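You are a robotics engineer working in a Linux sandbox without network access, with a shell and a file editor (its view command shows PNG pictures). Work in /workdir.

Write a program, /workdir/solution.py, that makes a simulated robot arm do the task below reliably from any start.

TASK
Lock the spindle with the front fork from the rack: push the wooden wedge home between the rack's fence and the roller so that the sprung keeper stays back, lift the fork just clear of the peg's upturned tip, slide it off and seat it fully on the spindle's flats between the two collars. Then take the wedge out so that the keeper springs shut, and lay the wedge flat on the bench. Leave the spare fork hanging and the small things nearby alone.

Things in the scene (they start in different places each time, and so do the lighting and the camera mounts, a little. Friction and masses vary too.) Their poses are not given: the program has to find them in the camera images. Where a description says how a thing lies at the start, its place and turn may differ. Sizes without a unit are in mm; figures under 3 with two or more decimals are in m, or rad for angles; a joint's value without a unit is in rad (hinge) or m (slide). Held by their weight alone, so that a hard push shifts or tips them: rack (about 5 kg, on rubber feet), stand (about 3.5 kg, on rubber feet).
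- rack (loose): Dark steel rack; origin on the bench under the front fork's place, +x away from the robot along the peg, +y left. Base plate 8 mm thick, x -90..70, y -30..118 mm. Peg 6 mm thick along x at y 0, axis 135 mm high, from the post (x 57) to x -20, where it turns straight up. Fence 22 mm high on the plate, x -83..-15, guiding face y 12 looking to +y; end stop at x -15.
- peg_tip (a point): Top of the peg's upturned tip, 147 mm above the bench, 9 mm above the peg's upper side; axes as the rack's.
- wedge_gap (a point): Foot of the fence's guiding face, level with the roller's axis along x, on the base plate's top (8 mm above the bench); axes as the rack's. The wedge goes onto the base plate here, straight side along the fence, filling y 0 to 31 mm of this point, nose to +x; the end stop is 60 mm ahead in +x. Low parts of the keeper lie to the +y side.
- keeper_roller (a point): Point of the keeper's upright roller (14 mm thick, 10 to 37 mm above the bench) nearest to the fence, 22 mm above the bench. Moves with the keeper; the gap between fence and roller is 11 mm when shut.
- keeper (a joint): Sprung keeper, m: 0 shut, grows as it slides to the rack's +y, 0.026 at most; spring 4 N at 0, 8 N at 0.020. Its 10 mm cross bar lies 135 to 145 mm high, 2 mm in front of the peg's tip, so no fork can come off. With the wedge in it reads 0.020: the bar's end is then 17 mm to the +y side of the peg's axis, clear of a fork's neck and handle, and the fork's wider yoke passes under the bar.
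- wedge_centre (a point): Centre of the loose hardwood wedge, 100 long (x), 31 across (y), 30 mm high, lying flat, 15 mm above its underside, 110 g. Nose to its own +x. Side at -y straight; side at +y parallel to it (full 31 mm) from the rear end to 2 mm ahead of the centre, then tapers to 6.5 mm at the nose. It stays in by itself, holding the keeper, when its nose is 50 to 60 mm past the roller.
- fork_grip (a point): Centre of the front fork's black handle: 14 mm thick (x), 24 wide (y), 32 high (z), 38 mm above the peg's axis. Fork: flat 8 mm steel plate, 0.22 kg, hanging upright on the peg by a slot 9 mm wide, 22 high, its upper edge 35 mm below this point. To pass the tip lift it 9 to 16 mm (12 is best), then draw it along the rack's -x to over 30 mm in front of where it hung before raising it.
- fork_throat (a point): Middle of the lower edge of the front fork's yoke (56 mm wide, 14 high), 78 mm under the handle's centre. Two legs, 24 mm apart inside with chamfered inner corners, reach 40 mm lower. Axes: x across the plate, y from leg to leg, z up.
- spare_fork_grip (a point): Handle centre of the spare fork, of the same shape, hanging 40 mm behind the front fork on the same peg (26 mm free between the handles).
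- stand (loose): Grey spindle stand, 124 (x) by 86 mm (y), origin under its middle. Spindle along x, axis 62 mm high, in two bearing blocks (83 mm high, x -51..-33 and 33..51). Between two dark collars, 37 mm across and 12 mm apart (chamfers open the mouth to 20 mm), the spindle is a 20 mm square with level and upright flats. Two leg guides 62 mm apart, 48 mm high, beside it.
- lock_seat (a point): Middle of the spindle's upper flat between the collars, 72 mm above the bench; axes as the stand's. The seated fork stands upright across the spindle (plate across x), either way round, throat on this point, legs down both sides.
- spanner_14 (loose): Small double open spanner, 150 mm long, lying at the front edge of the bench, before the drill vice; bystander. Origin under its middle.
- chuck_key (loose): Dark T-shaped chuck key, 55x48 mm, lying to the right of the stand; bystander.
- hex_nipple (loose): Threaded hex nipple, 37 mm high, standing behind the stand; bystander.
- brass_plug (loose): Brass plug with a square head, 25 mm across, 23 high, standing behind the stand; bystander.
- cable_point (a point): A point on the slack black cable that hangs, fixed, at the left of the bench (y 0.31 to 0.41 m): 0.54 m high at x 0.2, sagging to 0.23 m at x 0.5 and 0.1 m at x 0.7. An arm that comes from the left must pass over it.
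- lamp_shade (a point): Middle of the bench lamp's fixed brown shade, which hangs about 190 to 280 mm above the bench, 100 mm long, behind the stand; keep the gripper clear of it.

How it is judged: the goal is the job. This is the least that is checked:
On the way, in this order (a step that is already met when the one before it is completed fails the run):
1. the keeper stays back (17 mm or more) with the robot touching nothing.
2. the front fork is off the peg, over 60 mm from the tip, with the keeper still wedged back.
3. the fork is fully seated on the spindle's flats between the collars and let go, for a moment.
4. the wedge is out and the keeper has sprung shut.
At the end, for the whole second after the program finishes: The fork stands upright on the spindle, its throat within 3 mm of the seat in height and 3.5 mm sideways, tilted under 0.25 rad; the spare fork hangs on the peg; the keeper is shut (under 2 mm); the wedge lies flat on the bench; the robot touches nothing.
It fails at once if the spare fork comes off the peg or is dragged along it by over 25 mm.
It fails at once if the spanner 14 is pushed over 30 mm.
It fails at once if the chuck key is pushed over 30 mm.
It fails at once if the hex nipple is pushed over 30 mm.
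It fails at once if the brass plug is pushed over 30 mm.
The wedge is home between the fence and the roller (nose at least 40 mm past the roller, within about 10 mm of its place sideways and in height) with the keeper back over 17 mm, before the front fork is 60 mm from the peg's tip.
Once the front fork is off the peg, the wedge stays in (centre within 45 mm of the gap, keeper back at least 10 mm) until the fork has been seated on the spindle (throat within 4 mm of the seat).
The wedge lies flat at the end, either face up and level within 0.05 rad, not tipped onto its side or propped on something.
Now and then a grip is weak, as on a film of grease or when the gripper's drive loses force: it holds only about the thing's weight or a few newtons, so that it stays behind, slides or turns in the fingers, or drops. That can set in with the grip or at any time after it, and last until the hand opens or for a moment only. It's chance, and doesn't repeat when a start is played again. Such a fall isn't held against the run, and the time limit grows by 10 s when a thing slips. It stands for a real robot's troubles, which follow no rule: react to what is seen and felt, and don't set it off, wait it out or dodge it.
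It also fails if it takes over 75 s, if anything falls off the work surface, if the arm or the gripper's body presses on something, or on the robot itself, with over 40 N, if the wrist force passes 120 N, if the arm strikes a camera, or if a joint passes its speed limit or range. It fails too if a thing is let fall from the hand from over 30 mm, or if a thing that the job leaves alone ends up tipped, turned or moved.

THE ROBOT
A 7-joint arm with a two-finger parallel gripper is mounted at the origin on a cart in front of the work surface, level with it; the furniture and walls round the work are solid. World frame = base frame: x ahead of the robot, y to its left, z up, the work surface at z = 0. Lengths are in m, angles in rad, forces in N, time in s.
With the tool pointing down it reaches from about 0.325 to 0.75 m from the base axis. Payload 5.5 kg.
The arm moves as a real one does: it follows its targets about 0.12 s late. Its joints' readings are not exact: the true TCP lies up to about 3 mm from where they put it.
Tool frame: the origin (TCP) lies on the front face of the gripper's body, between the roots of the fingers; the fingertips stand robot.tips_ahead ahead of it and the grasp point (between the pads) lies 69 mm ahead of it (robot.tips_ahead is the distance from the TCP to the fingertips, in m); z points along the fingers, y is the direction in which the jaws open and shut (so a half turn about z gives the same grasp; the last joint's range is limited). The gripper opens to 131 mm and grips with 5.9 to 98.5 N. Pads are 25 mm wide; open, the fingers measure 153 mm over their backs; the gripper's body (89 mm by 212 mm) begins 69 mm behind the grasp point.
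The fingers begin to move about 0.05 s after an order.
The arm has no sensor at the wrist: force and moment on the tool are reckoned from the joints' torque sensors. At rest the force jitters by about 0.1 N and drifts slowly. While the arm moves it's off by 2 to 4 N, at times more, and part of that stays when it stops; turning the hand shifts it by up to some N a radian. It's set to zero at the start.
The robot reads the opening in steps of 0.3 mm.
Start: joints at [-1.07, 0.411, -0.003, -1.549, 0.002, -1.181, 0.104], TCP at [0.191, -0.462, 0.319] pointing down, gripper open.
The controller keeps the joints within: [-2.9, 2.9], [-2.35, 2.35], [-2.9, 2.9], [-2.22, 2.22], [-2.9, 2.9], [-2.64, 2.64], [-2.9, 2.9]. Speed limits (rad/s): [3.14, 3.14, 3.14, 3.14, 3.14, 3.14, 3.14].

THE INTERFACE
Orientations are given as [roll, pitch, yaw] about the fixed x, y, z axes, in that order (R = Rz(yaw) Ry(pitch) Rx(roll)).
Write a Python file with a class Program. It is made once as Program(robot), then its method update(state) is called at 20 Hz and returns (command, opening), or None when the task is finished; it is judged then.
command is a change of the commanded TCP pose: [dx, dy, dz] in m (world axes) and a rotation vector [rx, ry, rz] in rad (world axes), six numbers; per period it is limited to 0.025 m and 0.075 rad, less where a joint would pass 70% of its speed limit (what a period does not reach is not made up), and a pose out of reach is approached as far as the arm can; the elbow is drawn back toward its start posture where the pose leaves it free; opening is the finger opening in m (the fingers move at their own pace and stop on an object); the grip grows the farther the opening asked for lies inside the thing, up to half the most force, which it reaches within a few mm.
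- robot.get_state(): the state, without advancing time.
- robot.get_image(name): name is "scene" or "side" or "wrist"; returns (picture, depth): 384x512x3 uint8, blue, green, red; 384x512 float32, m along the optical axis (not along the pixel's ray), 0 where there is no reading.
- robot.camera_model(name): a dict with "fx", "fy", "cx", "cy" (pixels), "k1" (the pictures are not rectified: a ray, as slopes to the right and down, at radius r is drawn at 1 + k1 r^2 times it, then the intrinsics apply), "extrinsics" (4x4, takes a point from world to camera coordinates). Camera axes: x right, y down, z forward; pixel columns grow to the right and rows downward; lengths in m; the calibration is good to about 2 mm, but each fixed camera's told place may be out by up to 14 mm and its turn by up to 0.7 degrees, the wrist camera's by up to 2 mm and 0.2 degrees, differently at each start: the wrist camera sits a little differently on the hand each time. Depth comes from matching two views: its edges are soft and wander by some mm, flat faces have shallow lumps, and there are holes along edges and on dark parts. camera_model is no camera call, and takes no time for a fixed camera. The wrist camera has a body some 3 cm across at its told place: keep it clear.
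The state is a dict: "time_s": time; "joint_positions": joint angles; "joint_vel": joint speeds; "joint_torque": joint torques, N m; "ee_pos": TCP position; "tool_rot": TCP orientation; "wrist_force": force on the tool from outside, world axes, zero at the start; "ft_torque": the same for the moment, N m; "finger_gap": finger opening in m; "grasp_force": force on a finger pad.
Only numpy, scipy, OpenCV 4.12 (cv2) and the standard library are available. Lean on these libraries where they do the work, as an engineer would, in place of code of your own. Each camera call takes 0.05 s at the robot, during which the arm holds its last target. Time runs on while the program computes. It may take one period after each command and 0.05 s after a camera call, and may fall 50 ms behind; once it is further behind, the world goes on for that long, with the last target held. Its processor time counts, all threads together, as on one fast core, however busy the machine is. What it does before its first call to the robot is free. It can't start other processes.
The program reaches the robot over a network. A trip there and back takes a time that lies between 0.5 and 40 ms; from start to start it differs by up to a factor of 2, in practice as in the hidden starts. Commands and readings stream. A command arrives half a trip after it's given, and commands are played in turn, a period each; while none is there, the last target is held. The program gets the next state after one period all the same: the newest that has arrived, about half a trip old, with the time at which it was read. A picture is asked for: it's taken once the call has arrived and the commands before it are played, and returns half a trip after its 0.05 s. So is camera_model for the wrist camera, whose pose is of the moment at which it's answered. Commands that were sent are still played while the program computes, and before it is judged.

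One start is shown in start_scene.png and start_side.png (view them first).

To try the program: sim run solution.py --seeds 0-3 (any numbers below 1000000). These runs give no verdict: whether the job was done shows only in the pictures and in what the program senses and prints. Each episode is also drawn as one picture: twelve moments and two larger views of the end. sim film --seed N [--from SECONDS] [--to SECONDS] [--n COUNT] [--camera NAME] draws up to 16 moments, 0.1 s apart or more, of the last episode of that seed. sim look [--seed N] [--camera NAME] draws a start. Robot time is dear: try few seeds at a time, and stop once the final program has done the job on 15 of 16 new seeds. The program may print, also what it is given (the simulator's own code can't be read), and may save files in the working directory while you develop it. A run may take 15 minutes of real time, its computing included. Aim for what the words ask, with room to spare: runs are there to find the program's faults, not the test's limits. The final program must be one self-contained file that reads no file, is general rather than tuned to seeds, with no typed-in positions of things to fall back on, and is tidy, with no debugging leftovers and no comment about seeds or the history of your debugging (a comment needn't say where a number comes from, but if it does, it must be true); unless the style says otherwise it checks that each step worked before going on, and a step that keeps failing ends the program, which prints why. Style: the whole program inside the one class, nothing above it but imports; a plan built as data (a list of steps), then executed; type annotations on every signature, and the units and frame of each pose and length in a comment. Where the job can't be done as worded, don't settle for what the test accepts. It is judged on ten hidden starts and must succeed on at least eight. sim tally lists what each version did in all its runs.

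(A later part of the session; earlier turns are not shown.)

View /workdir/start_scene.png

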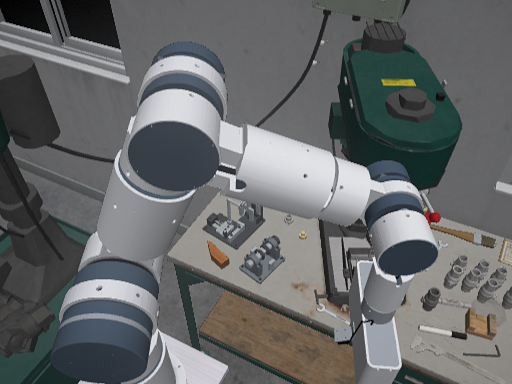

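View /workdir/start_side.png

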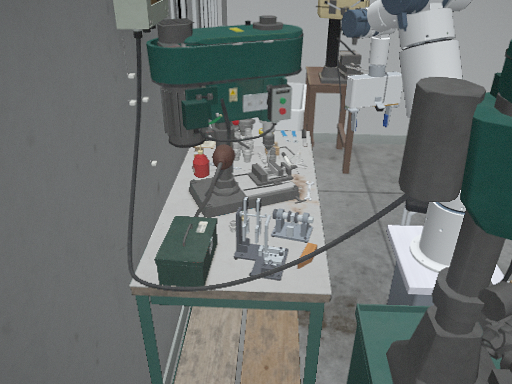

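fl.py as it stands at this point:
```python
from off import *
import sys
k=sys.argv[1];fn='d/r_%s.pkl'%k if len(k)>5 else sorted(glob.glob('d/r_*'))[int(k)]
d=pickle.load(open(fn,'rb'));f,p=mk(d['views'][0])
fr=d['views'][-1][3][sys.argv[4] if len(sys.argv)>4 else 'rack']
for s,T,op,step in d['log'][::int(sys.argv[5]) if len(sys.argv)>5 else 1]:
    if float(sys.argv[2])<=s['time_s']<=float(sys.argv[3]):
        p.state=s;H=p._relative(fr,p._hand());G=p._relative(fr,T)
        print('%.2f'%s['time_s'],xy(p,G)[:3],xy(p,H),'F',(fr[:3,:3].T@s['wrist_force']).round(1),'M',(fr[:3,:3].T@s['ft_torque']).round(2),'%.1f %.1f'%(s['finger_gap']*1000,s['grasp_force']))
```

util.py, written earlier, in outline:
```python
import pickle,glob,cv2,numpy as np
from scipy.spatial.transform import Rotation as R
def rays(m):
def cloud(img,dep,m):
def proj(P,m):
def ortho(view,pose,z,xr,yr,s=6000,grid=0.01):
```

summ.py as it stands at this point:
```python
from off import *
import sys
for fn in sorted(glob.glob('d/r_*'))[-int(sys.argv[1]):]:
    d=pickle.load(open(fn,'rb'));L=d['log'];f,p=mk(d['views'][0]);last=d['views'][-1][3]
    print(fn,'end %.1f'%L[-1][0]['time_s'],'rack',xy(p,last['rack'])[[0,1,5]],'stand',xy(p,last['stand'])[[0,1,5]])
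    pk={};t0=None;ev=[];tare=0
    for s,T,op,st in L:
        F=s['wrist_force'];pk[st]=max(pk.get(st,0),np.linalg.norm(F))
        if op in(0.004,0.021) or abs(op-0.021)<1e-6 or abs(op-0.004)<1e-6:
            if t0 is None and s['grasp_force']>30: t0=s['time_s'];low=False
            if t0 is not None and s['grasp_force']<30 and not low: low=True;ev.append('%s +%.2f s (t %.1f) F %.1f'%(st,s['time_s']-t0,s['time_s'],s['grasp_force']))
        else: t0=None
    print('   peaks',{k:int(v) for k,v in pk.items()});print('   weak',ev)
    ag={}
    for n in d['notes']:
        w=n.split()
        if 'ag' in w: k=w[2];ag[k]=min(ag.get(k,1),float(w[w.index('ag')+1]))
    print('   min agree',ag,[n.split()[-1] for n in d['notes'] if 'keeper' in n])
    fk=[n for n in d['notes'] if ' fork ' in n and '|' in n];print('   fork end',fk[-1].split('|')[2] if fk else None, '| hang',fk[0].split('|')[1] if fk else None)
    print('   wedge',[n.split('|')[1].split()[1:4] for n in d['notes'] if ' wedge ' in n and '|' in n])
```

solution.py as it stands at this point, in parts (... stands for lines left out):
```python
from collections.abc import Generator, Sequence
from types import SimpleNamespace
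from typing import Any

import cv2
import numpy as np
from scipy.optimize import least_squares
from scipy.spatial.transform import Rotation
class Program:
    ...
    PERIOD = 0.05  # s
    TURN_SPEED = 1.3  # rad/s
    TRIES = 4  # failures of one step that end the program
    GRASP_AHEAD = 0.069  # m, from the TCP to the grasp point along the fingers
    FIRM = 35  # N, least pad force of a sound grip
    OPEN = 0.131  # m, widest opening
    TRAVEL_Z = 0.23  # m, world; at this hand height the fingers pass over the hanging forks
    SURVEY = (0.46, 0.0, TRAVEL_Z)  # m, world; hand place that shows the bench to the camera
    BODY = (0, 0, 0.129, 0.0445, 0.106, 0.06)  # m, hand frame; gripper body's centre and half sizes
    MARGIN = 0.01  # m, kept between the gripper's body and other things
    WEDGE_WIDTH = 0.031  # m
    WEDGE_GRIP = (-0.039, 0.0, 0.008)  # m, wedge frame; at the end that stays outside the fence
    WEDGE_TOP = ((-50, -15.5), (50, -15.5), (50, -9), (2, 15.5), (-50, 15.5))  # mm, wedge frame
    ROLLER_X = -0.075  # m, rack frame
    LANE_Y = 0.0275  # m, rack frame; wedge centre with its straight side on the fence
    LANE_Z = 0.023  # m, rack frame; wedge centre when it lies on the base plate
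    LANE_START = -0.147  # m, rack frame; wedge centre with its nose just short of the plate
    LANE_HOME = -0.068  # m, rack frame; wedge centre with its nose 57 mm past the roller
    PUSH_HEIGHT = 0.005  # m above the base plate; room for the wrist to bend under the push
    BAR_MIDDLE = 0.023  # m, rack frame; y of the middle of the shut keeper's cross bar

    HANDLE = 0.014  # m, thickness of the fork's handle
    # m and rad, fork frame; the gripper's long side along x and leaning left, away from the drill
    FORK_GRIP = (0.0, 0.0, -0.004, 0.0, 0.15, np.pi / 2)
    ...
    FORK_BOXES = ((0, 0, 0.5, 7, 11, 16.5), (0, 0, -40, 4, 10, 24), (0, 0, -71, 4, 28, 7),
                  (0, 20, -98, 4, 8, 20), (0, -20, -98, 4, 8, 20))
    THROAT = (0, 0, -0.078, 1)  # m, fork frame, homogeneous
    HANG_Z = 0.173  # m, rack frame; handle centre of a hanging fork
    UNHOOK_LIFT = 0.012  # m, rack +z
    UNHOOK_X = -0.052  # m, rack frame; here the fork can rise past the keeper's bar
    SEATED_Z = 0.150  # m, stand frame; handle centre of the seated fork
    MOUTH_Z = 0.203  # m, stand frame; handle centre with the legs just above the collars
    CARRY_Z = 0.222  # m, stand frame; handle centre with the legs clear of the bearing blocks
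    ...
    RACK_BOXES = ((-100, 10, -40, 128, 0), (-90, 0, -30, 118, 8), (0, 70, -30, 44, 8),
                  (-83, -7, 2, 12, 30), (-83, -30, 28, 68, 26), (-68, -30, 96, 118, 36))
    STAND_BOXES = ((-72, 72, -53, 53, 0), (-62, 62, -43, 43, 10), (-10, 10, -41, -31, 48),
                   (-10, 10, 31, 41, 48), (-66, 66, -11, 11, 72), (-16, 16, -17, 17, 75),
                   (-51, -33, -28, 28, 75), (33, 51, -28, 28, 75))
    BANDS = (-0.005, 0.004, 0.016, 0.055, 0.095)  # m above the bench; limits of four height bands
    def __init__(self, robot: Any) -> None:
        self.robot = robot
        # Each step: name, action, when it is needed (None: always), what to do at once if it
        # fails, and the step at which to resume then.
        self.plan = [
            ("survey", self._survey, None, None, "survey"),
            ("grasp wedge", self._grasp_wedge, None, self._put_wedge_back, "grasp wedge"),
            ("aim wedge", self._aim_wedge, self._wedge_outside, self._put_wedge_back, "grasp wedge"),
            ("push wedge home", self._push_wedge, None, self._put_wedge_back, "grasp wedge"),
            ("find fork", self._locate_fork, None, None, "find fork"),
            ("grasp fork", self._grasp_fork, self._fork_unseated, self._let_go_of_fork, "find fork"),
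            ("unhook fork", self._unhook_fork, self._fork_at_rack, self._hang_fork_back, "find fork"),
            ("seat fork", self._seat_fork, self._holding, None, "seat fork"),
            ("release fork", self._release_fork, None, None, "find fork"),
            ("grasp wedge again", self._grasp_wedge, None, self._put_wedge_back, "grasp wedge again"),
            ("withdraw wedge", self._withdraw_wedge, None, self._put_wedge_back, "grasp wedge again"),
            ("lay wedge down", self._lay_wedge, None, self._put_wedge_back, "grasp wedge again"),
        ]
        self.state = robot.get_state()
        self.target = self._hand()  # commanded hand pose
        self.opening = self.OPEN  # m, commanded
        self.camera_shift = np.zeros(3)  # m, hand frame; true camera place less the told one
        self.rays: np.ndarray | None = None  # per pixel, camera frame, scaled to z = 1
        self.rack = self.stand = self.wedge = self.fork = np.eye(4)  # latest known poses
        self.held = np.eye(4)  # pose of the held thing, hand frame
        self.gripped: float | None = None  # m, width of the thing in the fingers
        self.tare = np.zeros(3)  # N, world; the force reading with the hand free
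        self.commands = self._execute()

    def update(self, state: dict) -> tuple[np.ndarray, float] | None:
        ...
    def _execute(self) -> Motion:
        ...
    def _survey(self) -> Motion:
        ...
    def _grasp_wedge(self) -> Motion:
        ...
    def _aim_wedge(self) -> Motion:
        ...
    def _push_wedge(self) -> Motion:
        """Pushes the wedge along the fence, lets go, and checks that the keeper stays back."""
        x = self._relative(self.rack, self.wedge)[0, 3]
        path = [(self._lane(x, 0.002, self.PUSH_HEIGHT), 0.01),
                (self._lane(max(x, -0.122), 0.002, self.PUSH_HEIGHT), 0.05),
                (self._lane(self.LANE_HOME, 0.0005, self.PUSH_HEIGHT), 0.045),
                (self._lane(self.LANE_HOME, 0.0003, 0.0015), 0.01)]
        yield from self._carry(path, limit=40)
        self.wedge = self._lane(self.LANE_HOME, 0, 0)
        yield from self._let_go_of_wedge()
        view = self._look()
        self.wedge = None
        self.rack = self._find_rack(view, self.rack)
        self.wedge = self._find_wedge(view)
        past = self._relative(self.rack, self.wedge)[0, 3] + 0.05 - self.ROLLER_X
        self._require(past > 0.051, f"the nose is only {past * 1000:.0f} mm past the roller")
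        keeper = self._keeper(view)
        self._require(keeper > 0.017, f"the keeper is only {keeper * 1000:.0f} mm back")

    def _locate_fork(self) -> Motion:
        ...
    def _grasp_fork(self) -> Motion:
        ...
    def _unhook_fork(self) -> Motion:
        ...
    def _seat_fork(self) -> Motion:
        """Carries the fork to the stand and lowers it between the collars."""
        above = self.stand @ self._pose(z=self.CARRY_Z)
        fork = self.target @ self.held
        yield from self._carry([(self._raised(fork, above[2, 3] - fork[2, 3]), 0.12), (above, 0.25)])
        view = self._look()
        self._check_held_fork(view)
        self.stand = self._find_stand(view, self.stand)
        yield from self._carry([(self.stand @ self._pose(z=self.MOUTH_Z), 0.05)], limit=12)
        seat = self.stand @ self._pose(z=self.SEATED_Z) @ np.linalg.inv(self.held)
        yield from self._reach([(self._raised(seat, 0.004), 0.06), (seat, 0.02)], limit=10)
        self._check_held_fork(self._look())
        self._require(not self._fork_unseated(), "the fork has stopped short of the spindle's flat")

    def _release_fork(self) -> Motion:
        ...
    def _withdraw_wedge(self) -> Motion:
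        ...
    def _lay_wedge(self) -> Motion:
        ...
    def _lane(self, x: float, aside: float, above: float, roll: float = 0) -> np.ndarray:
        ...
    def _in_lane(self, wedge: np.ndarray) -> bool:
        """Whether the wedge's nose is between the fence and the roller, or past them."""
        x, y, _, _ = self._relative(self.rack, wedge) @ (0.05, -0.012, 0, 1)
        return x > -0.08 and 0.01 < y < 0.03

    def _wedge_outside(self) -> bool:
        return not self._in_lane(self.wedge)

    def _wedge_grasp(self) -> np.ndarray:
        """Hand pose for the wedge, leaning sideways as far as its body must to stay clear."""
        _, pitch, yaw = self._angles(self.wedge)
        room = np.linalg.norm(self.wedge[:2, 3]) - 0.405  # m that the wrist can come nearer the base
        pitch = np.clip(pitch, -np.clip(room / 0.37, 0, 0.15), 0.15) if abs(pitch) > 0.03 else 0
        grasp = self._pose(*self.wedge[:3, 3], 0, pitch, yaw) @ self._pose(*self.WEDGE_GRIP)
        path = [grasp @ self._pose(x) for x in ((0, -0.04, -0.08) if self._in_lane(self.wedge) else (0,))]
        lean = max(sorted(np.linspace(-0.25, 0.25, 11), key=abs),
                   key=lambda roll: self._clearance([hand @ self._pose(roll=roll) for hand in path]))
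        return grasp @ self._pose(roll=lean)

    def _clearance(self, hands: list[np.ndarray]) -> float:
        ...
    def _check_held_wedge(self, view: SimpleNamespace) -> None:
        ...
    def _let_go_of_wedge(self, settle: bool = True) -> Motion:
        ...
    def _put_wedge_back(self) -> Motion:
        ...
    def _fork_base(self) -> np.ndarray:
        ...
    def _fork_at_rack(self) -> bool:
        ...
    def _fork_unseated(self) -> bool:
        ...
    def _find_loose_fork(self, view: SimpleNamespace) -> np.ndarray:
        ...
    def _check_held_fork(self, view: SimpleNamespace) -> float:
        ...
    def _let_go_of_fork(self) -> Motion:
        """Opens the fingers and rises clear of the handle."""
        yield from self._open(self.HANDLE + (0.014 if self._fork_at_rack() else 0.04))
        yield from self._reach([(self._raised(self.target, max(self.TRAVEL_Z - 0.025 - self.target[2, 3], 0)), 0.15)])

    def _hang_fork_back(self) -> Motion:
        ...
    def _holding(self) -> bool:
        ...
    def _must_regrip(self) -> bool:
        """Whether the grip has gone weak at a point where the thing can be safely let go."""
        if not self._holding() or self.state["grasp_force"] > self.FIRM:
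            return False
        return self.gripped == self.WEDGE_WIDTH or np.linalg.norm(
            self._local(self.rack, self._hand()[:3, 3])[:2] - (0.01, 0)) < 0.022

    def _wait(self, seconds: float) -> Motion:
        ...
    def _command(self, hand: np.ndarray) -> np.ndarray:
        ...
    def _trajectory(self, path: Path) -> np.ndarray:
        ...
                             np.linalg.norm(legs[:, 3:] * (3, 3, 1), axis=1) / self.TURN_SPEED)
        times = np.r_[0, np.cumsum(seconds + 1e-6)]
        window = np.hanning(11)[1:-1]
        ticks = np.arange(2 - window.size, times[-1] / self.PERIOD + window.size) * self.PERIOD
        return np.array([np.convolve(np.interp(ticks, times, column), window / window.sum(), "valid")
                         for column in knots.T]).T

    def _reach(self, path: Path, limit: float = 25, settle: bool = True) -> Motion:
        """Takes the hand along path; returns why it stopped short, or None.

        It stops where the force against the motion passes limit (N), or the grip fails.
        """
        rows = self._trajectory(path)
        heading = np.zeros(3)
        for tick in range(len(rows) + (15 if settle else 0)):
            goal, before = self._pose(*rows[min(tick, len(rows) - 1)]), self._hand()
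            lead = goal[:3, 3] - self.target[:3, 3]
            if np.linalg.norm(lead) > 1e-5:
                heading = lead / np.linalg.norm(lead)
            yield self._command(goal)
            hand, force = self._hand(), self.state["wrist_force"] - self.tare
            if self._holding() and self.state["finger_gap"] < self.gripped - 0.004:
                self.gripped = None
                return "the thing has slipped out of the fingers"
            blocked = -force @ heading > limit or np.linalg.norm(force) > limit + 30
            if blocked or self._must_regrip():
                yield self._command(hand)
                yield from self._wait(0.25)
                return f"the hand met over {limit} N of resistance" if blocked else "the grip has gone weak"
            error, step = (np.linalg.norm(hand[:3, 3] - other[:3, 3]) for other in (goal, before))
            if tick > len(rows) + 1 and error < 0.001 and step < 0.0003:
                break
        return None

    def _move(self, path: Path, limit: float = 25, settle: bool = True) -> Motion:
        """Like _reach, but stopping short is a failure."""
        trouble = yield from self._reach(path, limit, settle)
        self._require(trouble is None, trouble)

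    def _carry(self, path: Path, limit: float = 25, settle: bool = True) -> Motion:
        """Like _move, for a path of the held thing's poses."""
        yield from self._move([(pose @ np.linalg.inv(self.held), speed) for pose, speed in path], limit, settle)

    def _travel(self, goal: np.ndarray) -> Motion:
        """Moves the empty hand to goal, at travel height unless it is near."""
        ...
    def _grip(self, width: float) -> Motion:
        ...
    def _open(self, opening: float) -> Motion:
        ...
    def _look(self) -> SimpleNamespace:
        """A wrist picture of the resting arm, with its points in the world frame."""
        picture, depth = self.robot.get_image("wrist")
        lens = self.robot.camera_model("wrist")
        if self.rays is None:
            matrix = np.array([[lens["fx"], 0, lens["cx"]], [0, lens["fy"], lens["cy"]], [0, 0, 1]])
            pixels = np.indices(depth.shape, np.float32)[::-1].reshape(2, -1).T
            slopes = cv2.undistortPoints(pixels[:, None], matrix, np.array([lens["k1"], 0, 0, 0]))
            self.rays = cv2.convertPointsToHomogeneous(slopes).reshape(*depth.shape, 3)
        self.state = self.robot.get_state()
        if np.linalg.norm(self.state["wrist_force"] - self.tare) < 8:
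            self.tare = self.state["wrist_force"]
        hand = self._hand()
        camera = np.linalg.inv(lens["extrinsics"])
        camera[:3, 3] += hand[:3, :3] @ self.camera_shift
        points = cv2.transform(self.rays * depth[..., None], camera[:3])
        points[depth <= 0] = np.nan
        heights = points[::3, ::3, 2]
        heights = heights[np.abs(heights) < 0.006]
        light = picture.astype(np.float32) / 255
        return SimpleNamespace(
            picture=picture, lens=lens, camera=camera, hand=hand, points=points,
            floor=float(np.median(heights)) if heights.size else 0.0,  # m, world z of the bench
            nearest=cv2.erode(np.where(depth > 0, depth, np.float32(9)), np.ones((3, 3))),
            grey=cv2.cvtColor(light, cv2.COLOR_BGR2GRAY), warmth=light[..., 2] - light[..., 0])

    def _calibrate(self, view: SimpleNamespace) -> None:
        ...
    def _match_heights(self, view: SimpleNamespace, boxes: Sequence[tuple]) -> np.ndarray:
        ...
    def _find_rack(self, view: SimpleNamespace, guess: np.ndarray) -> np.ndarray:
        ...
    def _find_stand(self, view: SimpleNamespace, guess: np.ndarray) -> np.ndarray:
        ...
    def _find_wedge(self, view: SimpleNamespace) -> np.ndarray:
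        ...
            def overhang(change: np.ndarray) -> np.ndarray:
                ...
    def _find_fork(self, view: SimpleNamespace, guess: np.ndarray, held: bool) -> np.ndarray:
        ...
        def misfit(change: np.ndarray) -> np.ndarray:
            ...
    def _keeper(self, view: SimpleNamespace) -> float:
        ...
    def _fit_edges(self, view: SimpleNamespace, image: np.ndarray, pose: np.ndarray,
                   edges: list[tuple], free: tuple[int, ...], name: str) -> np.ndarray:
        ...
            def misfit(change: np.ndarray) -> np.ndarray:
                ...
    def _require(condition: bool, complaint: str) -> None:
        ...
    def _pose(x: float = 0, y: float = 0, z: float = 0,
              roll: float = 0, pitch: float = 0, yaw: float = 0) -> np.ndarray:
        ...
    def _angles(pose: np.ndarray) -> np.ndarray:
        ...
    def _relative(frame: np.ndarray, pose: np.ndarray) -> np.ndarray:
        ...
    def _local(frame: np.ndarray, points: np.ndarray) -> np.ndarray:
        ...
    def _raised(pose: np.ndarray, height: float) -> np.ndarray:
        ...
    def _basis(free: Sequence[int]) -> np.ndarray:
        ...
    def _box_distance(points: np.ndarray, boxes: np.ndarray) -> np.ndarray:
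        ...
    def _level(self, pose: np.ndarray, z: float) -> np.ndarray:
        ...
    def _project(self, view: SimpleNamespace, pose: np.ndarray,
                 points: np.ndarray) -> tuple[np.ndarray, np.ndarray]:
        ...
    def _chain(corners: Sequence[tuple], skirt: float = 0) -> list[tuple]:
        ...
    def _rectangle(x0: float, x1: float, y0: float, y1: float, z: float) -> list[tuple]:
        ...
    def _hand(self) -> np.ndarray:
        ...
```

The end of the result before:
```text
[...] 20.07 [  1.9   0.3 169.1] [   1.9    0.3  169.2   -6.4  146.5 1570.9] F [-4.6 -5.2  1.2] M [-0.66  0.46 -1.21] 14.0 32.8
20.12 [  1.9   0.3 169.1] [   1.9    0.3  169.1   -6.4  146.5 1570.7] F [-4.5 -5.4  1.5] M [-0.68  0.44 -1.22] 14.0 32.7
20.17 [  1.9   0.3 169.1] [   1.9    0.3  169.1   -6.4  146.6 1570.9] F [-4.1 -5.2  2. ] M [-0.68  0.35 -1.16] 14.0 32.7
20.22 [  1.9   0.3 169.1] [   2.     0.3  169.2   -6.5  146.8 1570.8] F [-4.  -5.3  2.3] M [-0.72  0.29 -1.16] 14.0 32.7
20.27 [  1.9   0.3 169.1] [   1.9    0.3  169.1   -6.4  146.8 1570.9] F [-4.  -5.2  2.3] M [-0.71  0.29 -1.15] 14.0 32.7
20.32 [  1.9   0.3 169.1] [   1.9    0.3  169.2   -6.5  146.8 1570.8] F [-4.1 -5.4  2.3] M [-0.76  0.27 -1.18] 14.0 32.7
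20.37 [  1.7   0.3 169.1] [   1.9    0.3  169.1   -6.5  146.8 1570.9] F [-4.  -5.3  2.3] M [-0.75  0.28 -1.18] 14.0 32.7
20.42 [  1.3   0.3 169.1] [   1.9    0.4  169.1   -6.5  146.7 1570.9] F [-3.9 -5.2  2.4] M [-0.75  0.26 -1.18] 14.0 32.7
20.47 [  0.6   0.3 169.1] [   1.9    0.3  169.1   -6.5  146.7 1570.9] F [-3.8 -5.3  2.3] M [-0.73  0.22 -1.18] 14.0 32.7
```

```bash
cd /workdir; python3 - <<'E'
s=open('solution.py').read()
def rep(a,b):
    global s
    assert s.count(a)==1,a
    s=s.replace(a,b)
def between(a,b,new):
    global s
    i=s.index(a);j=s.index(b,i);s=s[:i]+new+s[j:]
between("        path = [(self._lane(x, 0.002","        self.wedge = self._lane(self.LANE_HOME, 0, 0)",'''        height = self.PUSH_HEIGHT
        entry = [(self._lane(x, 0.002, height), 0.01), (self._lane(self.LANE_TAPER, 0.002, height), 0.05)]
        # The arm gives by several mm under the push: aim beyond home, and stop on getting there.
        push = [(self._lane(self.LANE_HOME, 0.0005, height), 0.045),
                (self._lane(self.LANE_HOME + 0.025, 0.0005, height), 0.02)]
        yield from self._carry((entry if x < self.LANE_TAPER else []) + push, limit=40, until=self._wedge_home)
        yield from self._carry([(self._lane(self.LANE_HOME, 0.0003, 0.001), 0.03)], settle=False)
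''')
rep("    LANE_HOME =","    LANE_TAPER = -0.122  # m, rack frame; wedge centre as its taper meets the roller\n    LANE_HOME =")
rep("    def _wedge_grasp",'''    def _wedge_home(self) -> bool:
        """Whether the hand has brought the held wedge to within 2 mm of home."""
        return self._relative(self.rack, self._hand() @ self.held)[0, 3] > self.LANE_HOME - 0.002

    def _wedge_grasp''')
rep("def _reach(self, path: Path, limit: float = 25, settle: bool = True) -> Motion:","def _reach(self, path: Path, limit: float = 25, settle: bool = True,\n               until: Callable[[], bool] | None = None) -> Motion:")
rep("        It stops where the force against the motion passes limit (N), or the grip fails.","        It stops where the force against the motion passes limit (N), or the grip fails.\n        settle waits for the arm to come to rest; until, once true, ends the move as a success.")
rep("            error, step =","            if until is not None and until():\n                break\n            error, step =")
rep("def _move(self, path: Path, limit: float = 25, settle: bool = True) -> Motion:","def _move(self, path: Path, **options: Any) -> Motion:")
rep("self._reach(path, limit, settle)","self._reach(path, **options)")
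rep("def _carry(self, path: Path, limit: float = 25, settle: bool = True) -> Motion:","def _carry(self, path: Path, **options: Any) -> Motion:")
rep("in path], limit, settle)","in path], **options)")
rep("import Generator","import Callable, Generator")
rep("FIRM = 35","FIRM = 44")
rep('''        if np.linalg.norm(self.state["wrist_force"] - self.tare) < 8:
            self.tare = self.state["wrist_force"]
''','''        self.tare = self.state["wrist_force"]
''')
rep("the force reading with the hand free","the force reading at the last picture")
between("        return self.gripped == self.WEDGE_WIDTH","    def _wait",'''        x, y, _ = self._local(self.rack, self._hand()[:3, 3])
        fork_behind_tip = x > -0.012 and abs(y) < 0.02
        return self.gripped == self.WEDGE_WIDTH or fork_behind_tip

''')
rep('''        above = self.stand @ self._pose(z=self.CARRY_Z)
        fork =''','''        above = self.fork = self.stand @ self._pose(z=self.CARRY_Z)
        fork =''')
rep("self.TRAVEL_Z - 0.025","self.TRAVEL_Z - 0.015")
open('solution.py','w').write(s)
E
sed -i "s/s\['grasp_force'\]>30/s['grasp_force']>44/; s/s\['grasp_force'\]<30/s['grasp_force']<44/" summ.py
python3 mkdbg.py; sim run dbg.py --seeds 5,9,10 | grep -v -e drawn -e printed; python3 summ.py 3; for i in -1 -2 -3; do python3 fl.py $i 12 13.9 rack 2; echo; done
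```

```text
seed 5: ran (44.95 s, 0.72 s of it while the program computed)
  peaks (forces smoothed over 0.04 s; joint_speed as a share of its limit): {'wrist_N': 19.58, 'joint_speed': 0.43}
    20.1 s: 'unhook fork' failed: the grip has gone weak
    Done after 43.6 s.
    log 1799222726315
seed 9: ran (40.47 s, 0.63 s of it while the program computed)
  peaks (forces smoothed over 0.04 s; joint_speed as a share of its limit): {'wrist_N': 19.93, 'joint_speed': 0.44}
    Done after 39.1 s.
    log 1799222726253
seed 10: ran (45.97 s, 0.66 s of it while the program computed)
  peaks (forces smoothed over 0.04 s; joint_speed as a share of its limit): {'wrist_N': 17.29, 'joint_speed': 0.45}
    20.2 s: 'unhook fork' failed: the grip has gone weak
    Done after 44.6 s.
    log 1799222726232
3 run
d/r_1799222726232.pkl end 44.5 rack [ 610.4   27.7 -136. ] stand [ 519.6 -167.5  259.9]
   peaks {'survey': 4, 'grasp wedge': 6, 'aim wedge': 7, 'push wedge home': 19, 'find fork': 3, 'grasp fork': 4, 'unhook fork': 6, 'seat fork': 12, 'release fork': 6, 'grasp wedge again': 5, 'withdraw wedge': 10, 'lay wedge down': 8}
   weak ['unhook fork +0.20 s (t 19.9) F 36.9']
   min agree {'finger': 0.91, 'rack': 0.76, 'stand': 0.95, 'wedge': 1, 'fork': 0.85} ['19.3', '0.0']
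   fork end  stand -0.3 -0.7 151.2 2.0 3.6 0.2  | hang  rack -0.6 -0.1 173.6 4.4 2.3 -0.1 
   wedge [['-192.8', '47.0', '14.7'], ['-193.4', '47.2', '14.7'], ['-145.6', '32.1', '27.4'], ['-66.3', '27.8', '23.3'], ['-66.2', '27.0', '24.1'], ['-147.4', '28.7', '26.8'], ['-145.9', '28.1', '15.2']]
d/r_1799222726253.pkl end 39.0 rack [585.6   4.6  52.9] stand [ 493.4 -171.7  165.5]
   peaks {'survey': 4, 'grasp wedge': 7, 'aim wedge': 7, 'push wedge home': 22, 'find fork': 6, 'grasp fork': 6, 'unhook fork': 8, 'seat fork': 7, 'release fork': 10, 'grasp wedge again': 6, 'withdraw wedge': 19, 'lay wedge down': 5}
   weak []
   min agree {'finger': 0.88, 'rack': 0.75, 'stand': 0.98, 'wedge': 1, 'fork': 0.88} ['19.5', '-1.5']
   fork end  stand 0.2 -0.5 150.4 0.9 -3.3 0.1  | hang  rack 0.2 -0.5 172.9 1.5 -0.5 0.1 
   wedge [['-158.1', '110.4', '13.9'], ['-159.1', '111.6', '13.8'], ['-146.1', '30.5', '27.9'], ['-65.6', '27.9', '23.3'], ['-66.0', '26.0', '23.9'], ['-148.0', '28.7', '26.2'], ['-144.9', '27.4', '14.9']]
d/r_1799222726315.pkl end 43.5 rack [626.   12.2 -98.5] stand [ 527.4 -134.7  200.2]
   peaks {'survey': 5, 'grasp wedge': 7, 'aim wedge': 7, 'push wedge home': 20, 'find fork': 6, 'grasp fork': 6, 'unhook fork': 7, 'seat fork': 6, 'release fork': 6, 'grasp wedge again': 9, 'withdraw wedge': 13, 'lay wedge down': 4}
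   weak ['unhook fork +0.20 s (t 19.8) F 41.9']
   min agree {'finger': 0.78, 'rack': 0.71, 'stand': 0.98, 'wedge': 0.98, 'fork': 0.83} ['19.5', '-0.8']
   fork end  stand -0.7 -0.2 149.9 -4.2 -0.9 0.1  | hang  rack -3.7 0.3 172.7 -0.0 -9.8 -0.0 
   wedge [['-159.3', '24.8', '14.4'], ['-160.7', '25.1', '13.6'], ['-146.6', '29.6', '28.2'], ['-66.4', '28.0', '22.9'], ['-67.2', '26.5', '23.0'], ['-147.5', '28.7', '26.4'], ['-145.3', '27.9', '14.9']]
12.08 [-105.8   26.4   36. ] [-120.7   26.3   33.    -1.8   18.7   -1. ] F [-20.6  -0.3  -0.8] M [-0.2   4.86  0.59] 30.7 49.2
12.18 [-103.7   26.4   36. ] [-115.6   26.4   33.2   -1.3   14.4   -1.5] F [-14.6  -0.4  -2.7] M [-0.21  3.66  0.57] 30.7 49.2
12.28 [-101.7   26.4   36. ] [-111.5   26.4   33.7   -1.    11.2   -1.6] F [-14.8  -3.   -1.2] M [-0.9   3.77  0.93] 30.7 49.2
12.38 [-100.8   26.4   36. ] [-109.5   26.5   33.8   -1.    11.3   -1.7] F [-13.7  -1.2  -1.1] M [-0.38  3.36  0.51] 30.7 49.2
12.48 [-101.2   26.4   35.7] [-107.6   26.4   33.8   -0.9   10.9   -1.7] F [-13.5  -0.   -1. ] M [-0.09  3.32  0.43] 30.7 49.2
12.58 [-102.5   26.3   35. ] [-107.    26.5   33.6   -1.    10.9   -1.8] F [-14.5  -1.5   1.3] M [-0.33  3.69  0.72] 30.7 49.2
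12.68 [-104.7   26.3   33.9] [-106.6   26.5   33.5   -1.3   10.7   -1.7] F [-13.9  -3.2   2. ] M [-0.65  3.6   0.79] 30.7 49.2
12.78 [-106.8   26.2   32.8] [-106.3   26.4   33.    -1.6    8.3   -1.6] F [-12.2  -1.9   8.4] M [-0.05  3.31  0.79] 30.7 49.2
12.88 [-107.9   26.2   32.2] [-106.    26.5   31.8   -1.3    3.9   -1.3] F [-6.3 -0.8 11.1] M [-0.02  1.46  0.49] 30.7 49.2
12.98 [-108.3   26.2   32. ] [-105.9   26.5   30.8   -1.2    0.7   -1. ] F [-1.7 -0.9 12.4] M [-0.01  0.26  0.33] 30.7 49.2
13.08 [-108.3   26.2   32. ] [-106.    26.4   30.4   -1.4   -1.1   -0.8] F [ 0.  -2.1 10.9] M [-0.42 -0.16  0.37] 30.7 49.2
13.18 [-108.3   26.2   32. ] [-107.2   26.4   29.7   -1.6    1.    -0.7] F [ 0.1 -2.5  0.5] M [-0.6  -0.09  0.17] 35.9 0.0
13.28 [-108.3   26.2   32. ] [-108.6   26.2   29.2   -1.6    2.7   -1.2] F [ 1.2 -3.6  0.4] M [-0.97 -0.4   0.15] 45.5 0.0
13.38 [-108.3   26.2   32.8] [-108.4   26.1   30.3   -1.1    0.7   -1.4] F [ 0.5 -3.2 -0.7] M [-1.06 -0.32  0.23] 46.9 0.0
13.48 [-108.7   26.2   37.4] [-108.3   26.2   31.4   -0.6   -0.8   -1.5] F [-0.2 -3.4 -1.7] M [-1.29 -0.2   0.39] 46.9 0.0
13.58 [-109.5   26.2   47.6] [-107.6   26.4   33.7    0.3   -3.7   -1.6] F [ 0.1 -2.4 -1. ] M [-0.79 -0.07  0.29] 47.1 0.0
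13.68 [-110.5   26.2   60. ] [-108.9   26.2   40.4   -0.    -2.    -1.9] F [-0.2 -3.2 -1.5] M [-1.11 -0.12  0.35] 47.1 0.0
13.78 [-111.1   26.2   68.5] [-110.2   25.8   51.8    0.1   -1.6   -2.6] F [ 1.1 -1.2 -1.1] M [-0.54 -0.58 -0.11] 47.1 0.0
13.88 [-111.3   26.2   71.6] [-111.5   25.4   63.     0.4   -1.8   -3.2] F [ 0.2 -3.2  1.1] M [-0.95 -0.12  0.29] 47.1 0.0

12.01 [-115.9   26.2   36.5] [-132.6   26.    34.6   -0.1   17.4   -9.5] F [-18.8   0.2  -2.8] M [-0.23  3.73  0.17] 30.7 49.2
12.11 [-111.6   26.    36.5] [-128.9   25.9   34.4   -0.    19.    -9.3] F [-20.7   1.8  -1.7] M [-0.11  4.07  0.16] 30.7 49.2
12.21 [-108.1   26.    36.5] [-125.1   26.    34.2    0.1   20.4   -9. ] F [-21.1   2.7  -1.7] M [-0.02  4.37  0.09] 30.7 49.2
12.31 [-105.4   25.9   36.5] [-121.6   25.9   34.     0.2   21.6   -8.9] F [-22.7   2.9  -1.5] M [0.12 4.57 0.2 ] 30.7 49.3
12.41 [-103.3   25.9   36.5] [-117.9   25.9   33.9    0.2   20.7   -9. ] F [-20.8   1.8  -3.1] M [0.11 4.   0.31] 30.7 49.2
12.51 [-101.3   25.9   36.5] [-111.9   26.    34.5    0.2   13.7   -8.9] F [-14.5   0.3  -3.8] M [0.06 2.75 0.24] 30.7 49.2
12.61 [-99.3  25.9  36.5] [-109.7   26.    34.6    0.2   13.6   -9. ] F [-14.7   2.5  -2.8] M [0.05 2.85 0.07] 30.7 49.2
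12.71 [-99.5  25.9  36.4] [-107.7   26.    34.6    0.2   13.7   -9. ] F [-14.6   2.4  -1.3] M [0.14 2.95 0.08] 30.7 49.2
12.81 [-100.3   25.9   36. ] [-106.4   25.9   34.5    0.1   13.4   -9. ] F [-16.8   2.4  -1.1] M [0.19 2.76 0.24] 30.7 49.2
12.91 [-102.2   25.9   35.1] [-105.9   26.    34.3    0.    13.6   -8.9] F [-15.4   1.4   1.6] M [0.23 2.72 0.22] 30.7 49.2
13.01 [-104.6   25.8   34. ] [-105.5   26.    34.    -0.2   13.2   -8.6] F [-14.2   1.    3.4] M [0.15 2.39 0.22] 30.7 49.2
13.11 [-106.6   25.8   33. ] [-105.1   26.    32.9   -0.5    9.    -8.1] F [-8.7  2.6  9.1] M [0.39 1.29 0.06] 30.7 49.2
13.21 [-107.5   25.7   32.6] [-104.9   25.9   31.7   -0.9    4.8   -7.5] F [-4.6  1.3  9.9] M [0.38 0.03 0.17] 30.7 49.2
13.31 [-107.7   25.7   32.5] [-104.9   26.    31.3   -0.9    1.6   -7.2] F [-2.3  1.3 10.2] M [ 0.34 -0.52  0.17] 30.7 49.2
13.41 [-107.7   25.7   32.5] [-105.    25.9   31.2   -0.9    0.1   -7.1] F [-2.3  1.8 10.4] M [ 0.33 -0.75  0.19] 30.7 49.2
13.51 [-107.7   25.7   32.5] [-106.2   26.    30.6   -0.9    2.1   -7.2] F [-1.3  0.8 -0.1] M [-0.06 -0.08  0.01] 34.5 0.0
13.61 [-107.7   25.7   32.5] [-107.9   25.7   30.    -1.     4.5   -8. ] F [-1.7  1.6 -1.4] M [-0.17 -0.16 -0.04] 45.2 0.0
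13.71 [-107.7   25.7   33.3] [-107.8   25.7   30.9   -0.7    2.5   -8.1] F [-0.7  1.  -2.5] M [-0.21 -0.2  -0.06] 46.9 0.0
13.81 [-108.1   25.7   37.9] [-107.7   25.7   31.9   -0.5    1.1   -8.3] F [-1.   0.5 -2.4] M [-0.18 -0.19  0.  ] 46.9 0.0

12.03 [-132.2   26.9   36.9] [-144.9   26.8   35.7   -1.     6.5  -10.3] F [-12.   -1.1   0.2] M [0.22 2.73 0.13] 30.7 49.2
12.12 [-127.7   26.7   36.9] [-140.9   26.8   35.6   -1.1    7.6   -9.9] F [-12.8  -0.8   0. ] M [0.37 2.95 0.2 ] 30.7 49.2
12.22 [-123.2   26.6   36.9] [-137.    26.8   35.4   -1.1    8.7   -9.7] F [-14.2  -2.2   0. ] M [0.67 3.17 0.36] 30.7 49.2
12.32 [-118.7   26.5   36.9] [-133.    26.8   35.2   -1.     9.8   -9.6] F [-15.8  -1.   -0.9] M [0.86 3.23 0.25] 30.7 49.2
12.43 [-114.3   26.3   36.9] [-129.    26.8   35.1   -1.1   10.8   -9.2] F [-15.9  -0.7   0.6] M [0.78 3.74 0.42] 30.7 49.2
12.53 [-110.2   26.2   36.9] [-125.1   26.7   34.8   -1.1   12.    -9. ] F [-19.    1.6  -0.8] M [ 0.89  3.58 -0.07] 30.7 49.2
12.62 [-107.1   26.2   36.9] [-121.3   26.7   34.7   -1.2   13.    -8.8] F [-18.6   0.8  -0.1] M [1.03 4.01 0.26] 30.7 49.3
12.72 [-104.7   26.2   36.9] [-115.9   26.8   34.8   -0.8    9.5   -9.2] F [-14.5   0.3  -1.5] M [0.82 2.72 0.02] 30.7 49.2
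12.82 [-102.7   26.2   36.9] [-111.4   26.8   35.3   -0.2    6.2   -9.5] F [-12.2   0.9  -0.5] M [0.88 2.56 0.14] 30.7 49.2
12.93 [-101.7   26.2   36.9] [-109.3   26.8   35.3   -0.2    6.6   -9.5] F [-11.6   1.1  -0.1] M [0.76 2.67 0.17] 30.7 49.2
13.03 [-102.1   26.2   36.6] [-107.4   26.8   35.3   -0.2    6.3   -9.5] F [-12.3   0.9  -0.5] M [1.04 2.46 0.14] 30.7 49.2
13.12 [-103.4   26.1   35.8] [-106.7   26.8   35.    -0.5    6.4   -9.4] F [-12.2   1.7   2.6] M [ 0.77  2.32 -0.04] 30.7 49.2
13.22 [-105.4   26.1   34.5] [-106.1   26.8   34.6   -1.2    6.5   -9.3] F [-11.4  -0.1   4.2] M [ 0.38  2.2  -0.03] 30.7 49.2
13.32 [-107.    26.    33.4] [-105.6   26.8   33.7   -1.3    3.3   -9. ] F [-7.8  0.2  6. ] M [ 0.8   1.   -0.02] 30.7 49.2
13.43 [-107.8   26.    32.9] [-105.4   26.8   32.3   -1.3   -0.4   -8.7] F [-2.4  0.8  7.6] M [ 0.8  -0.02  0.09] 30.7 49.2
13.53 [-107.9   26.    32.9] [-105.4   26.8   31.7   -1.1   -2.9   -8.7] F [ 0.2  1.2 10.3] M [ 0.38 -0.17  0.1 ] 30.7 49.2
13.62 [-107.9   26.    32.9] [-105.4   26.8   31.6   -1.    -4.    -8.6] F [ 0.5  0.7 10.8] M [ 0.38 -0.31  0.11] 30.7 49.2
13.72 [-107.9   26.    32.9] [-108.    25.9   30.3   -2.3    0.8   -9.8] F [-0.3 -0.9  1.4] M [-0.12  0.24  0.1 ] 43.0 0.0
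13.82 [-107.9   26.    33. ] [-108.    25.8   31.    -1.6   -0.9  -10. ] F [ 0.8 -2.1  1.8] M [0.01 0.27 0.37] 46.6 0.0
```

```bash
cd /workdir; cat > gf.py <<'E'
from util import *
import sys
for fn in sorted(glob.glob('d/r_*'))[-int(sys.argv[1]):]:
    L=pickle.load(open(fn,'rb'))['log'];holds=[];cur=None
    for s,T,op,st in L:
        if op<0.0215:
            if cur is None: cur=[];holds.append((st,cur))
            if cur or s['grasp_force']>44: cur.append((s['time_s'],s['grasp_force'],s['finger_gap']*1000))
        else: cur=None
    o=''
    for st,h in holds:
        h=np.array(h)
        if len(h)==0: o+=' [%s never firm]'%st;continue
        low=h[:,1]<47
        o+=' [%s %.1fs'%(st[6:],h[-1,0]-h[0,0])+(' WEAK +%.2f n=%d F %.1f gap %.1f'%(h[low][0,0]-h[0,0],low.sum(),np.median(h[low,1]),np.median(h[low,2])) if low[1:].any() else '')+']'
    print(fn[-10:],o)
E
python3 gf.py 17; python3 fl.py 1799222726315 19.5 21 rack 1
```

```text
089640.pkl  [p wedge 5.6s] [p wedge 4.4s WEAK +3.26 n=1 F 28.6 gap 31.0] [p wedge 4.1s] [p wedge 4.0s]
208426.pkl  [p wedge 8.5s] [fork 9.2s] [fork 5.3s] [edge out 4.4s]
395529.pkl  [wedge 6.3s] [fork 7.0s] [wedge again 3.3s]
395570.pkl  [wedge 6.3s] [fork 7.6s] [wedge again 1.6s WEAK +0.20 n=28 F 3.2 gap 28.4] [wedge again 3.5s]
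395575.pkl  [wedge 6.2s] [fork 2.1s WEAK +0.20 n=39 F 4.1 gap 14.0] [fork 7.6s] [wedge again 3.5s]
395625.pkl  [wedge 5.8s] [fork 6.6s] [wedge again 3.3s]
572589.pkl  [wedge 5.8s] [fork 6.8s] [wedge again 3.3s]
572595.pkl  [wedge 6.0s] [wedge 2.3s] [fork 7.1s] [wedge again 3.2s]
572630.pkl  [wedge 6.0s] [fork 1.4s WEAK +0.15 n=27 F 32.7 gap 14.0] [fork 7.2s] [wedge again 3.3s]
572693.pkl  [wedge 6.2s] [fork 7.6s] [wedge again 3.4s]
607292.pkl  [wedge 6.1s] [wedge 2.4s] [wedge 2.1s] [wedge 2.2s] [fork 7.2s] [wedge again 3.2s]
608627.pkl  [wedge 6.2s] [fork 7.3s] [wedge again 3.9s]
612055.pkl  [wedge 6.0s] [fork 7.2s] [wedge again 3.3s]
613291.pkl  [wedge 6.0s] [fork 7.7s] [wedge again 3.2s]
726232.pkl  [wedge 6.0s] [fork 1.3s WEAK +0.00 n=25 F 4.3 gap 14.0] [fork 7.4s] [wedge again 3.4s]
726253.pkl  [wedge 5.9s] [fork 7.2s] [wedge again 3.4s]
726315.pkl  [wedge 5.8s] [fork 1.3s WEAK +0.15 n=25 F 41.5 gap 13.7] [fork 7.2s] [wedge again 3.3s]
19.50 [ -3.8   0.6 168.4] [  -4.3    0.6  168.1   -9.1  150.4 1570. ] F [ 2.5 -4.7  1.5] M [-1.26 -0.54  1.17] 23.0 0.0
19.55 [ -3.8   0.6 168.4] [  -4.2    0.6  168.2   -9.3  150.4 1569.9] F [ 3.4 -4.8  1.7] M [-1.36 -0.45  1.17] 13.7 34.7
19.60 [ -3.8   0.6 168.4] [  -4.1    0.7  168.1   -9.4  150.2 1570.2] F [ 2.5 -4.7  2.1] M [-1.38 -0.42  1.17] 13.7 49.2
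19.65 [ -3.8   0.6 168.4] [  -4.1    0.7  168.2   -9.6  150.2 1570.1] F [ 2.4 -4.6  2.1] M [-1.36 -0.41  1.18] 13.7 49.2
19.70 [ -3.8   0.6 168.4] [  -4.1    0.7  168.2   -9.5  150.1 1570.2] F [ 2.5 -4.7  2.1] M [-1.38 -0.4   1.19] 13.7 49.2
19.75 [ -3.8   0.6 168.6] [  -4.1    0.7  168.2   -9.4  150.1 1570. ] F [ 2.4 -4.5  2.7] M [-1.4  -0.28  1.2 ] 13.7 45.1
19.80 [ -4.1   0.6 168.2] [  -4.1    0.6  168.2   -9.4  150.2 1570.1] F [ 2.3 -4.5  2.6] M [-1.41 -0.28  1.17] 13.7 41.9
19.85 [ -4.1   0.6 168.2] [  -4.1    0.6  168.2   -9.3  150.2 1570.1] F [ 1.8 -4.7  2.1] M [-1.41 -0.18  1.15] 13.7 41.5
19.90 [ -4.1   0.6 168.2] [  -4.2    0.6  168.2   -9.3  150.2 1569.9] F [ 1.8 -4.7  2.3] M [-1.44 -0.17  1.14] 13.7 41.5
19.95 [ -4.1   0.6 168.2] [  -4.2    0.7  168.1   -9.2  150.3 1570.1] F [ 2.2 -4.9  2.6] M [-1.48 -0.28  1.19] 13.7 41.5
20.00 [ -4.1   0.6 168.2] [  -4.2    0.7  168.2   -9.3  150.3 1570. ] F [ 2.3 -4.8  2.6] M [-1.49 -0.32  1.21] 13.7 41.5
20.05 [ -4.1   0.6 168.2] [  -4.2    0.6  168.2   -9.3  150.5 1570.1] F [ 2.2 -4.9  2.6] M [-1.48 -0.31  1.2 ] 13.7 41.5
20.10 [ -4.1   0.6 168.2] [  -4.2    0.6  168.2   -9.4  150.4 1569.9] F [ 2.2 -4.8  2.6] M [-1.46 -0.31  1.19] 13.7 41.5
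20.15 [ -4.1   0.6 168.2] [  -4.2    0.7  168.2   -9.4  150.3 1570. ] F [ 2.2 -4.8  2.6] M [-1.44 -0.31  1.17] 13.7 41.5
20.20 [ -3.9   0.6 168.2] [  -4.2    0.7  168.2   -9.2  150.4 1570. ] F [ 2.  -4.9  2.7] M [-1.5  -0.27  1.19] 13.7 41.5
20.25 [ -3.8   0.6 168.2] [  -4.1    0.7  168.2   -9.2  150.2 1570. ] F [ 1.2 -5.3  2.9] M [-1.59 -0.06  1.16] 13.7 41.5
20.30 [ -3.6   0.6 168.2] [  -3.9    0.7  168.1   -9.1  150.1 1570.2] F [-0.6 -5.7  3.6] M [-1.7   0.36  1.05] 13.7 41.5
20.35 [ -3.4   0.6 168.2] [  -3.2    1.   168.2   -9.8  149.3 1570.3] F [-0.4 -5.7  1.6] M [-1.5   0.22  0.94] 13.7 41.5
20.40 [ -3.3   0.6 168.2] [  -2.8    1.1  168.2   -8.7  149.3 1570.7] F [-0.1 -5.8  1.3] M [-1.54  0.18  0.95] 13.7 41.5
20.45 [ -3.2   0.6 168.2] [  -2.8    1.1  168.2   -6.7  149.7 1571. ] F [ 0.5 -5.7  1. ] M [-1.48 -0.07  1.03] 13.7 41.5
20.50 [ -3.2   0.6 168.2] [  -2.7    1.2  168.2   -4.9  149.8 1571.4] F [ 1.1 -5.3  1.2] M [-1.34 -0.25  1.06] 13.7 41.5
20.55 [ -3.2   0.6 168.2] [  -2.7    1.1  168.1   -3.4  150.  1571.8] F [ 1.4 -5.6  1.7] M [-1.47 -0.31  1.16] 13.7 41.5
20.60 [ -3.2   0.6 168.2] [  -2.7    1.2  168.1   -2.4  150.  1572. ] F [ 1.6 -5.9  2.2] M [-1.59 -0.32  1.17] 13.7 41.5
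20.65 [ -3.2   0.6 168.3] [  -2.7    1.2  168.1   -1.7  149.9 1572.2] F [ 1.8 -6.3  2.2] M [-1.66 -0.39  1.21] 13.7 41.5
20.70 [ -3.2   0.6 168.4] [  -2.7    1.4  168.1   -1.3  149.4 1572.3] F [ 1.7 -6.3  2.4] M [-1.76 -0.29  1.2 ] 13.7 41.5
20.75 [ -3.2   0.6 168.5] [  -2.7    1.3  168.1   -1.3  149.1 1572.1] F [ 2.  -6.   2.3] M [-1.7  -0.3   1.23] 13.7 41.5
20.80 [ -3.2   0.6 168.6] [  -2.7    1.2  168.1   -1.1  148.6 1571.4] F [ 1.3 -4.7  1.5] M [-1.29 -0.2   1.12] 13.7 41.5
20.85 [ -3.2   0.6 168.7] [  -2.7    1.1  168.2   -1.   148.5 1571.1] F [ 2.  -4.9  1.2] M [-1.36 -0.3   1.19] 13.7 41.5
20.90 [ -3.2   0.6 168.7] [  -2.9    0.9  168.2   -0.7  149.  1571.2] F [ 1.6 -5.   0.1] M [-1.36 -0.24  1.09] 13.7 41.5
20.95 [ -3.2   0.6 168.7] [  -3.1    0.8  168.2   -0.1  149.4 1571.4] F [ 1.8 -5.3 -0.5] M [-1.36 -0.36  1.18] 13.7 41.5
21.00 [ -3.2   0.6 168.7] [  -3.3    0.6  168.3    0.3  149.7 1571.3] F [ 1.2 -5.4 -0.5] M [-1.4  -0.15  1.09] 13.7 41.5
```

```bash
cd /workdir; cat > fault_base.txt <<'E'

class Dbg(Program): pass
class Program(Dbg):
    def __init__(s,robot):
        Dbg.__init__(s,robot);s.faults=list(FAULTS);s.left=0;s.mask=0;s.t0=0;s.prev=''
        if MARGIN: s.MARGIN=MARGIN
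    def update(s,state):
        if s.mask>0:
            s.mask-=1;state=dict(state);state['grasp_force']=49.2
        r=Dbg.update(s,state)
        if r is None: return r
        if s.step!=s.prev: s.prev=s.step;s.t0=state['time_s']
        if s.faults and s.faults[0][0]==s.step and s.gripped and state['time_s']-s.t0>s.faults[0][1]:
            _,_,s.left,silent=s.faults.pop(0);s.w=s.gripped;s.mask=s.left+8 if silent else 0;print('FAULT at %.1f in %s'%(state['time_s'],s.step))
        if s.left>0:
            s.left-=1;return r[0],max(r[1],s.w+0.001)
        return r
E
mk(){ (echo "FAULTS=$2; MARGIN=$3"; cat fault_base.txt) > f.txt; python3 mkdbg.py f.txt; cp dbg.py $1; }
mk fa.py "[('push wedge home',1.3,5,True),('seat fork',3.2,6,False)]" 0.028
mk fb.py "[('aim wedge',1.0,5,True),('withdraw wedge',0.75,5,False)]" 0
mk fc.py "[('push wedge home',1.0,4,False),('unhook fork',1.25,4,True),('withdraw wedge',1.1,3,True)]" 0
sim run fa.py --seeds 1 | grep -v printed;  sim run fb.py --seeds 11 | grep -v printed; sim run fc.py --seeds 7 | grep -v printed; python3 summ.py 3
```

```text
seed 1: ran (45.35 s, 0.67 s of it while the program computed)
  peaks (forces smoothed over 0.04 s; joint_speed as a share of its limit): {'wrist_N': 51.22, 'joint_speed': 0.45}
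    FAULT at 10.5 in push wedge home
    11.6 s: 'push wedge home' failed: the hand met over 40 N of resistance
    FAULT at 29.6 in seat fork
    31.0 s: 'release fork' failed: the fork is not where it should be
    Done after 44.0 s.
    log 1799222796606
seed 1 drawn, picture: /workdir/pics/film_31_1.png
1 run
seed 11: ran (49.75 s, 0.56 s of it while the program computed)
  peaks (forces smoothed over 0.04 s; joint_speed as a share of its limit): {'wrist_N': 35.09, 'joint_speed': 0.45}
    FAULT at 8.4 in aim wedge
    8.8 s: 'aim wedge' failed: the thing has slipped out of the fingers
    FAULT at 39.2 in withdraw wedge
    39.6 s: 'withdraw wedge' failed: the grip has gone weak
    Done after 48.4 s.
    log 1799222843852
seed 11 drawn, picture: /workdir/pics/film_32_11.png
1 run
seed 7: ran (62.48 s, 0.78 s of it while the program computed)
  peaks (forces smoothed over 0.04 s; joint_speed as a share of its limit): {'wrist_N': 46.68, 'joint_speed': 0.48}
    FAULT at 11.1 in push wedge home
    11.5 s: 'push wedge home' failed: the grip has gone weak
    24.8 s: 'unhook fork' failed: the grip has gone weak
    FAULT at 30.8 in unhook fork
    31.6 s: 'unhook fork' failed: the hand met over 12 N of resistance
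    FAULT at 51.4 in withdraw wedge
    52.3 s: 'withdraw wedge' failed: the grip has gone weak
    Done after 61.1 s.
    log 1799222890574
seed 7 drawn, picture: /workdir/pics/film_33_7.png
1 run
d/r_1799222796606.pkl end 43.9 rack [620.2   3.1 100.3] stand [ 527.4 -112.7  -30.2]
   peaks {'survey': 5, 'grasp wedge': 12, 'aim wedge': 12, 'push wedge home': 49, 'find fork': 10, 'grasp fork': 9, 'unhook fork': 9, 'seat fork': 30, 'release fork': 28, 'grasp wedge again': 8, 'withdraw wedge': 18, 'lay wedge down': 13}
   weak ['seat fork +5.72 s (t 29.7) F 0.0']
   min agree {'finger': 0.92, 'rack': 0.76, 'stand': 0.99, 'wedge': 1, 'fork': 0.78} ['19.8', '-0.2']
   fork end  stand 0.0 -0.6 150.3 2.0 2.7 0.3  | hang  rack -1.5 0.1 173.3 2.2 -4.6 -0.2 
   wedge [['-180.2', '38.2', '14.4'], ['-180.8', '38.9', '14.9'], ['-147.3', '32.0', '26.6'], ['-108.0', '28.4', '20.6'], ['-67.8', '28.0', '29.5'], ['-68.1', '27.6', '30.1'], ['-147.0', '28.5', '28.5'], ['-146.0', '48.0', '15.2']]
d/r_1799222843852.pkl end 48.3 rack [ 572.2   26.9 -174. ] stand [ 461.7 -130.8  170.2]
   peaks {'survey': 5, 'grasp wedge': 12, 'aim wedge': 36, 'push wedge home': 18, 'find fork': 4, 'grasp fork': 4, 'unhook fork': 5, 'seat fork': 7, 'release fork': 5, 'grasp wedge again': 10, 'withdraw wedge': 15, 'lay wedge down': 4}
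   weak ['seat fork +7.12 s (t 31.9) F 29.6', 'withdraw wedge +1.00 s (t 39.3) F 1.2']
   min agree {'finger': 1, 'rack': 0.79, 'stand': 0.93, 'wedge': 1, 'fork': 0.81} ['20.0', '-0.4']
   fork end  stand 0.4 -0.1 150.0 3.3 -11.8 0.3  | hang  rack -3.2 -0.0 173.1 2.3 -12.5 -0.1 
   wedge [['-156.4', '33.8', '13.9'], ['-156.5', '34.9', '14.2'], ['-161.9', '62.9', '14.0'], ['-146.2', '29.6', '27.5'], ['-67.1', '28.1', '23.4'], ['-68.2', '26.8', '24.2'], ['-100.9', '26.5', '23.3'], ['-147.2', '28.8', '26.9'], ['-145.6', '26.6', '15.0']]
d/r_1799222890574.pkl end 61.0 rack [ 630.3   51.8 -112.6] stand [ 520.6 -184.8   30.5]
   peaks {'survey': 4, 'grasp wedge': 8, 'aim wedge': 12, 'push wedge home': 31, 'find fork': 6, 'grasp fork': 6, 'unhook fork': 22, 'seat fork': 13, 'release fork': 9, 'grasp wedge again': 9, 'withdraw wedge': 48, 'lay wedge down': 4}
   weak ['push wedge home +3.91 s (t 11.2) F 0.1', 'unhook fork +0.15 s (t 24.5) F 36.9', 'withdraw wedge +1.80 s (t 52.0) F 10.4', 'lay wedge down +2.20 s (t 58.4) F 36.9']
   min agree {'finger': 0.82, 'rack': 0.72, 'stand': 0.96, 'wedge': 1, 'fork': 0.85} ['19.6', '0.6']
   fork end  stand -0.2 -0.4 150.8 0.9 1.6 -0.1  | hang  rack -2.2 0.1 173.6 5.6 -0.1 -0.0 
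   wedge [['-165.2', '47.0', '14.2'], ['-165.7', '47.5', '14.7'], ['-148.1', '29.2', '27.1'], ['-118.7', '28.7', '19.6'], ['-67.4', '27.7', '23.7'], ['-67.6', '27.7', '25.1'], ['-138.6', '29.1', '19.6'], ['-139.8', '28.8', '31.0'], ['-145.4', '28.3', '15.1']]
```

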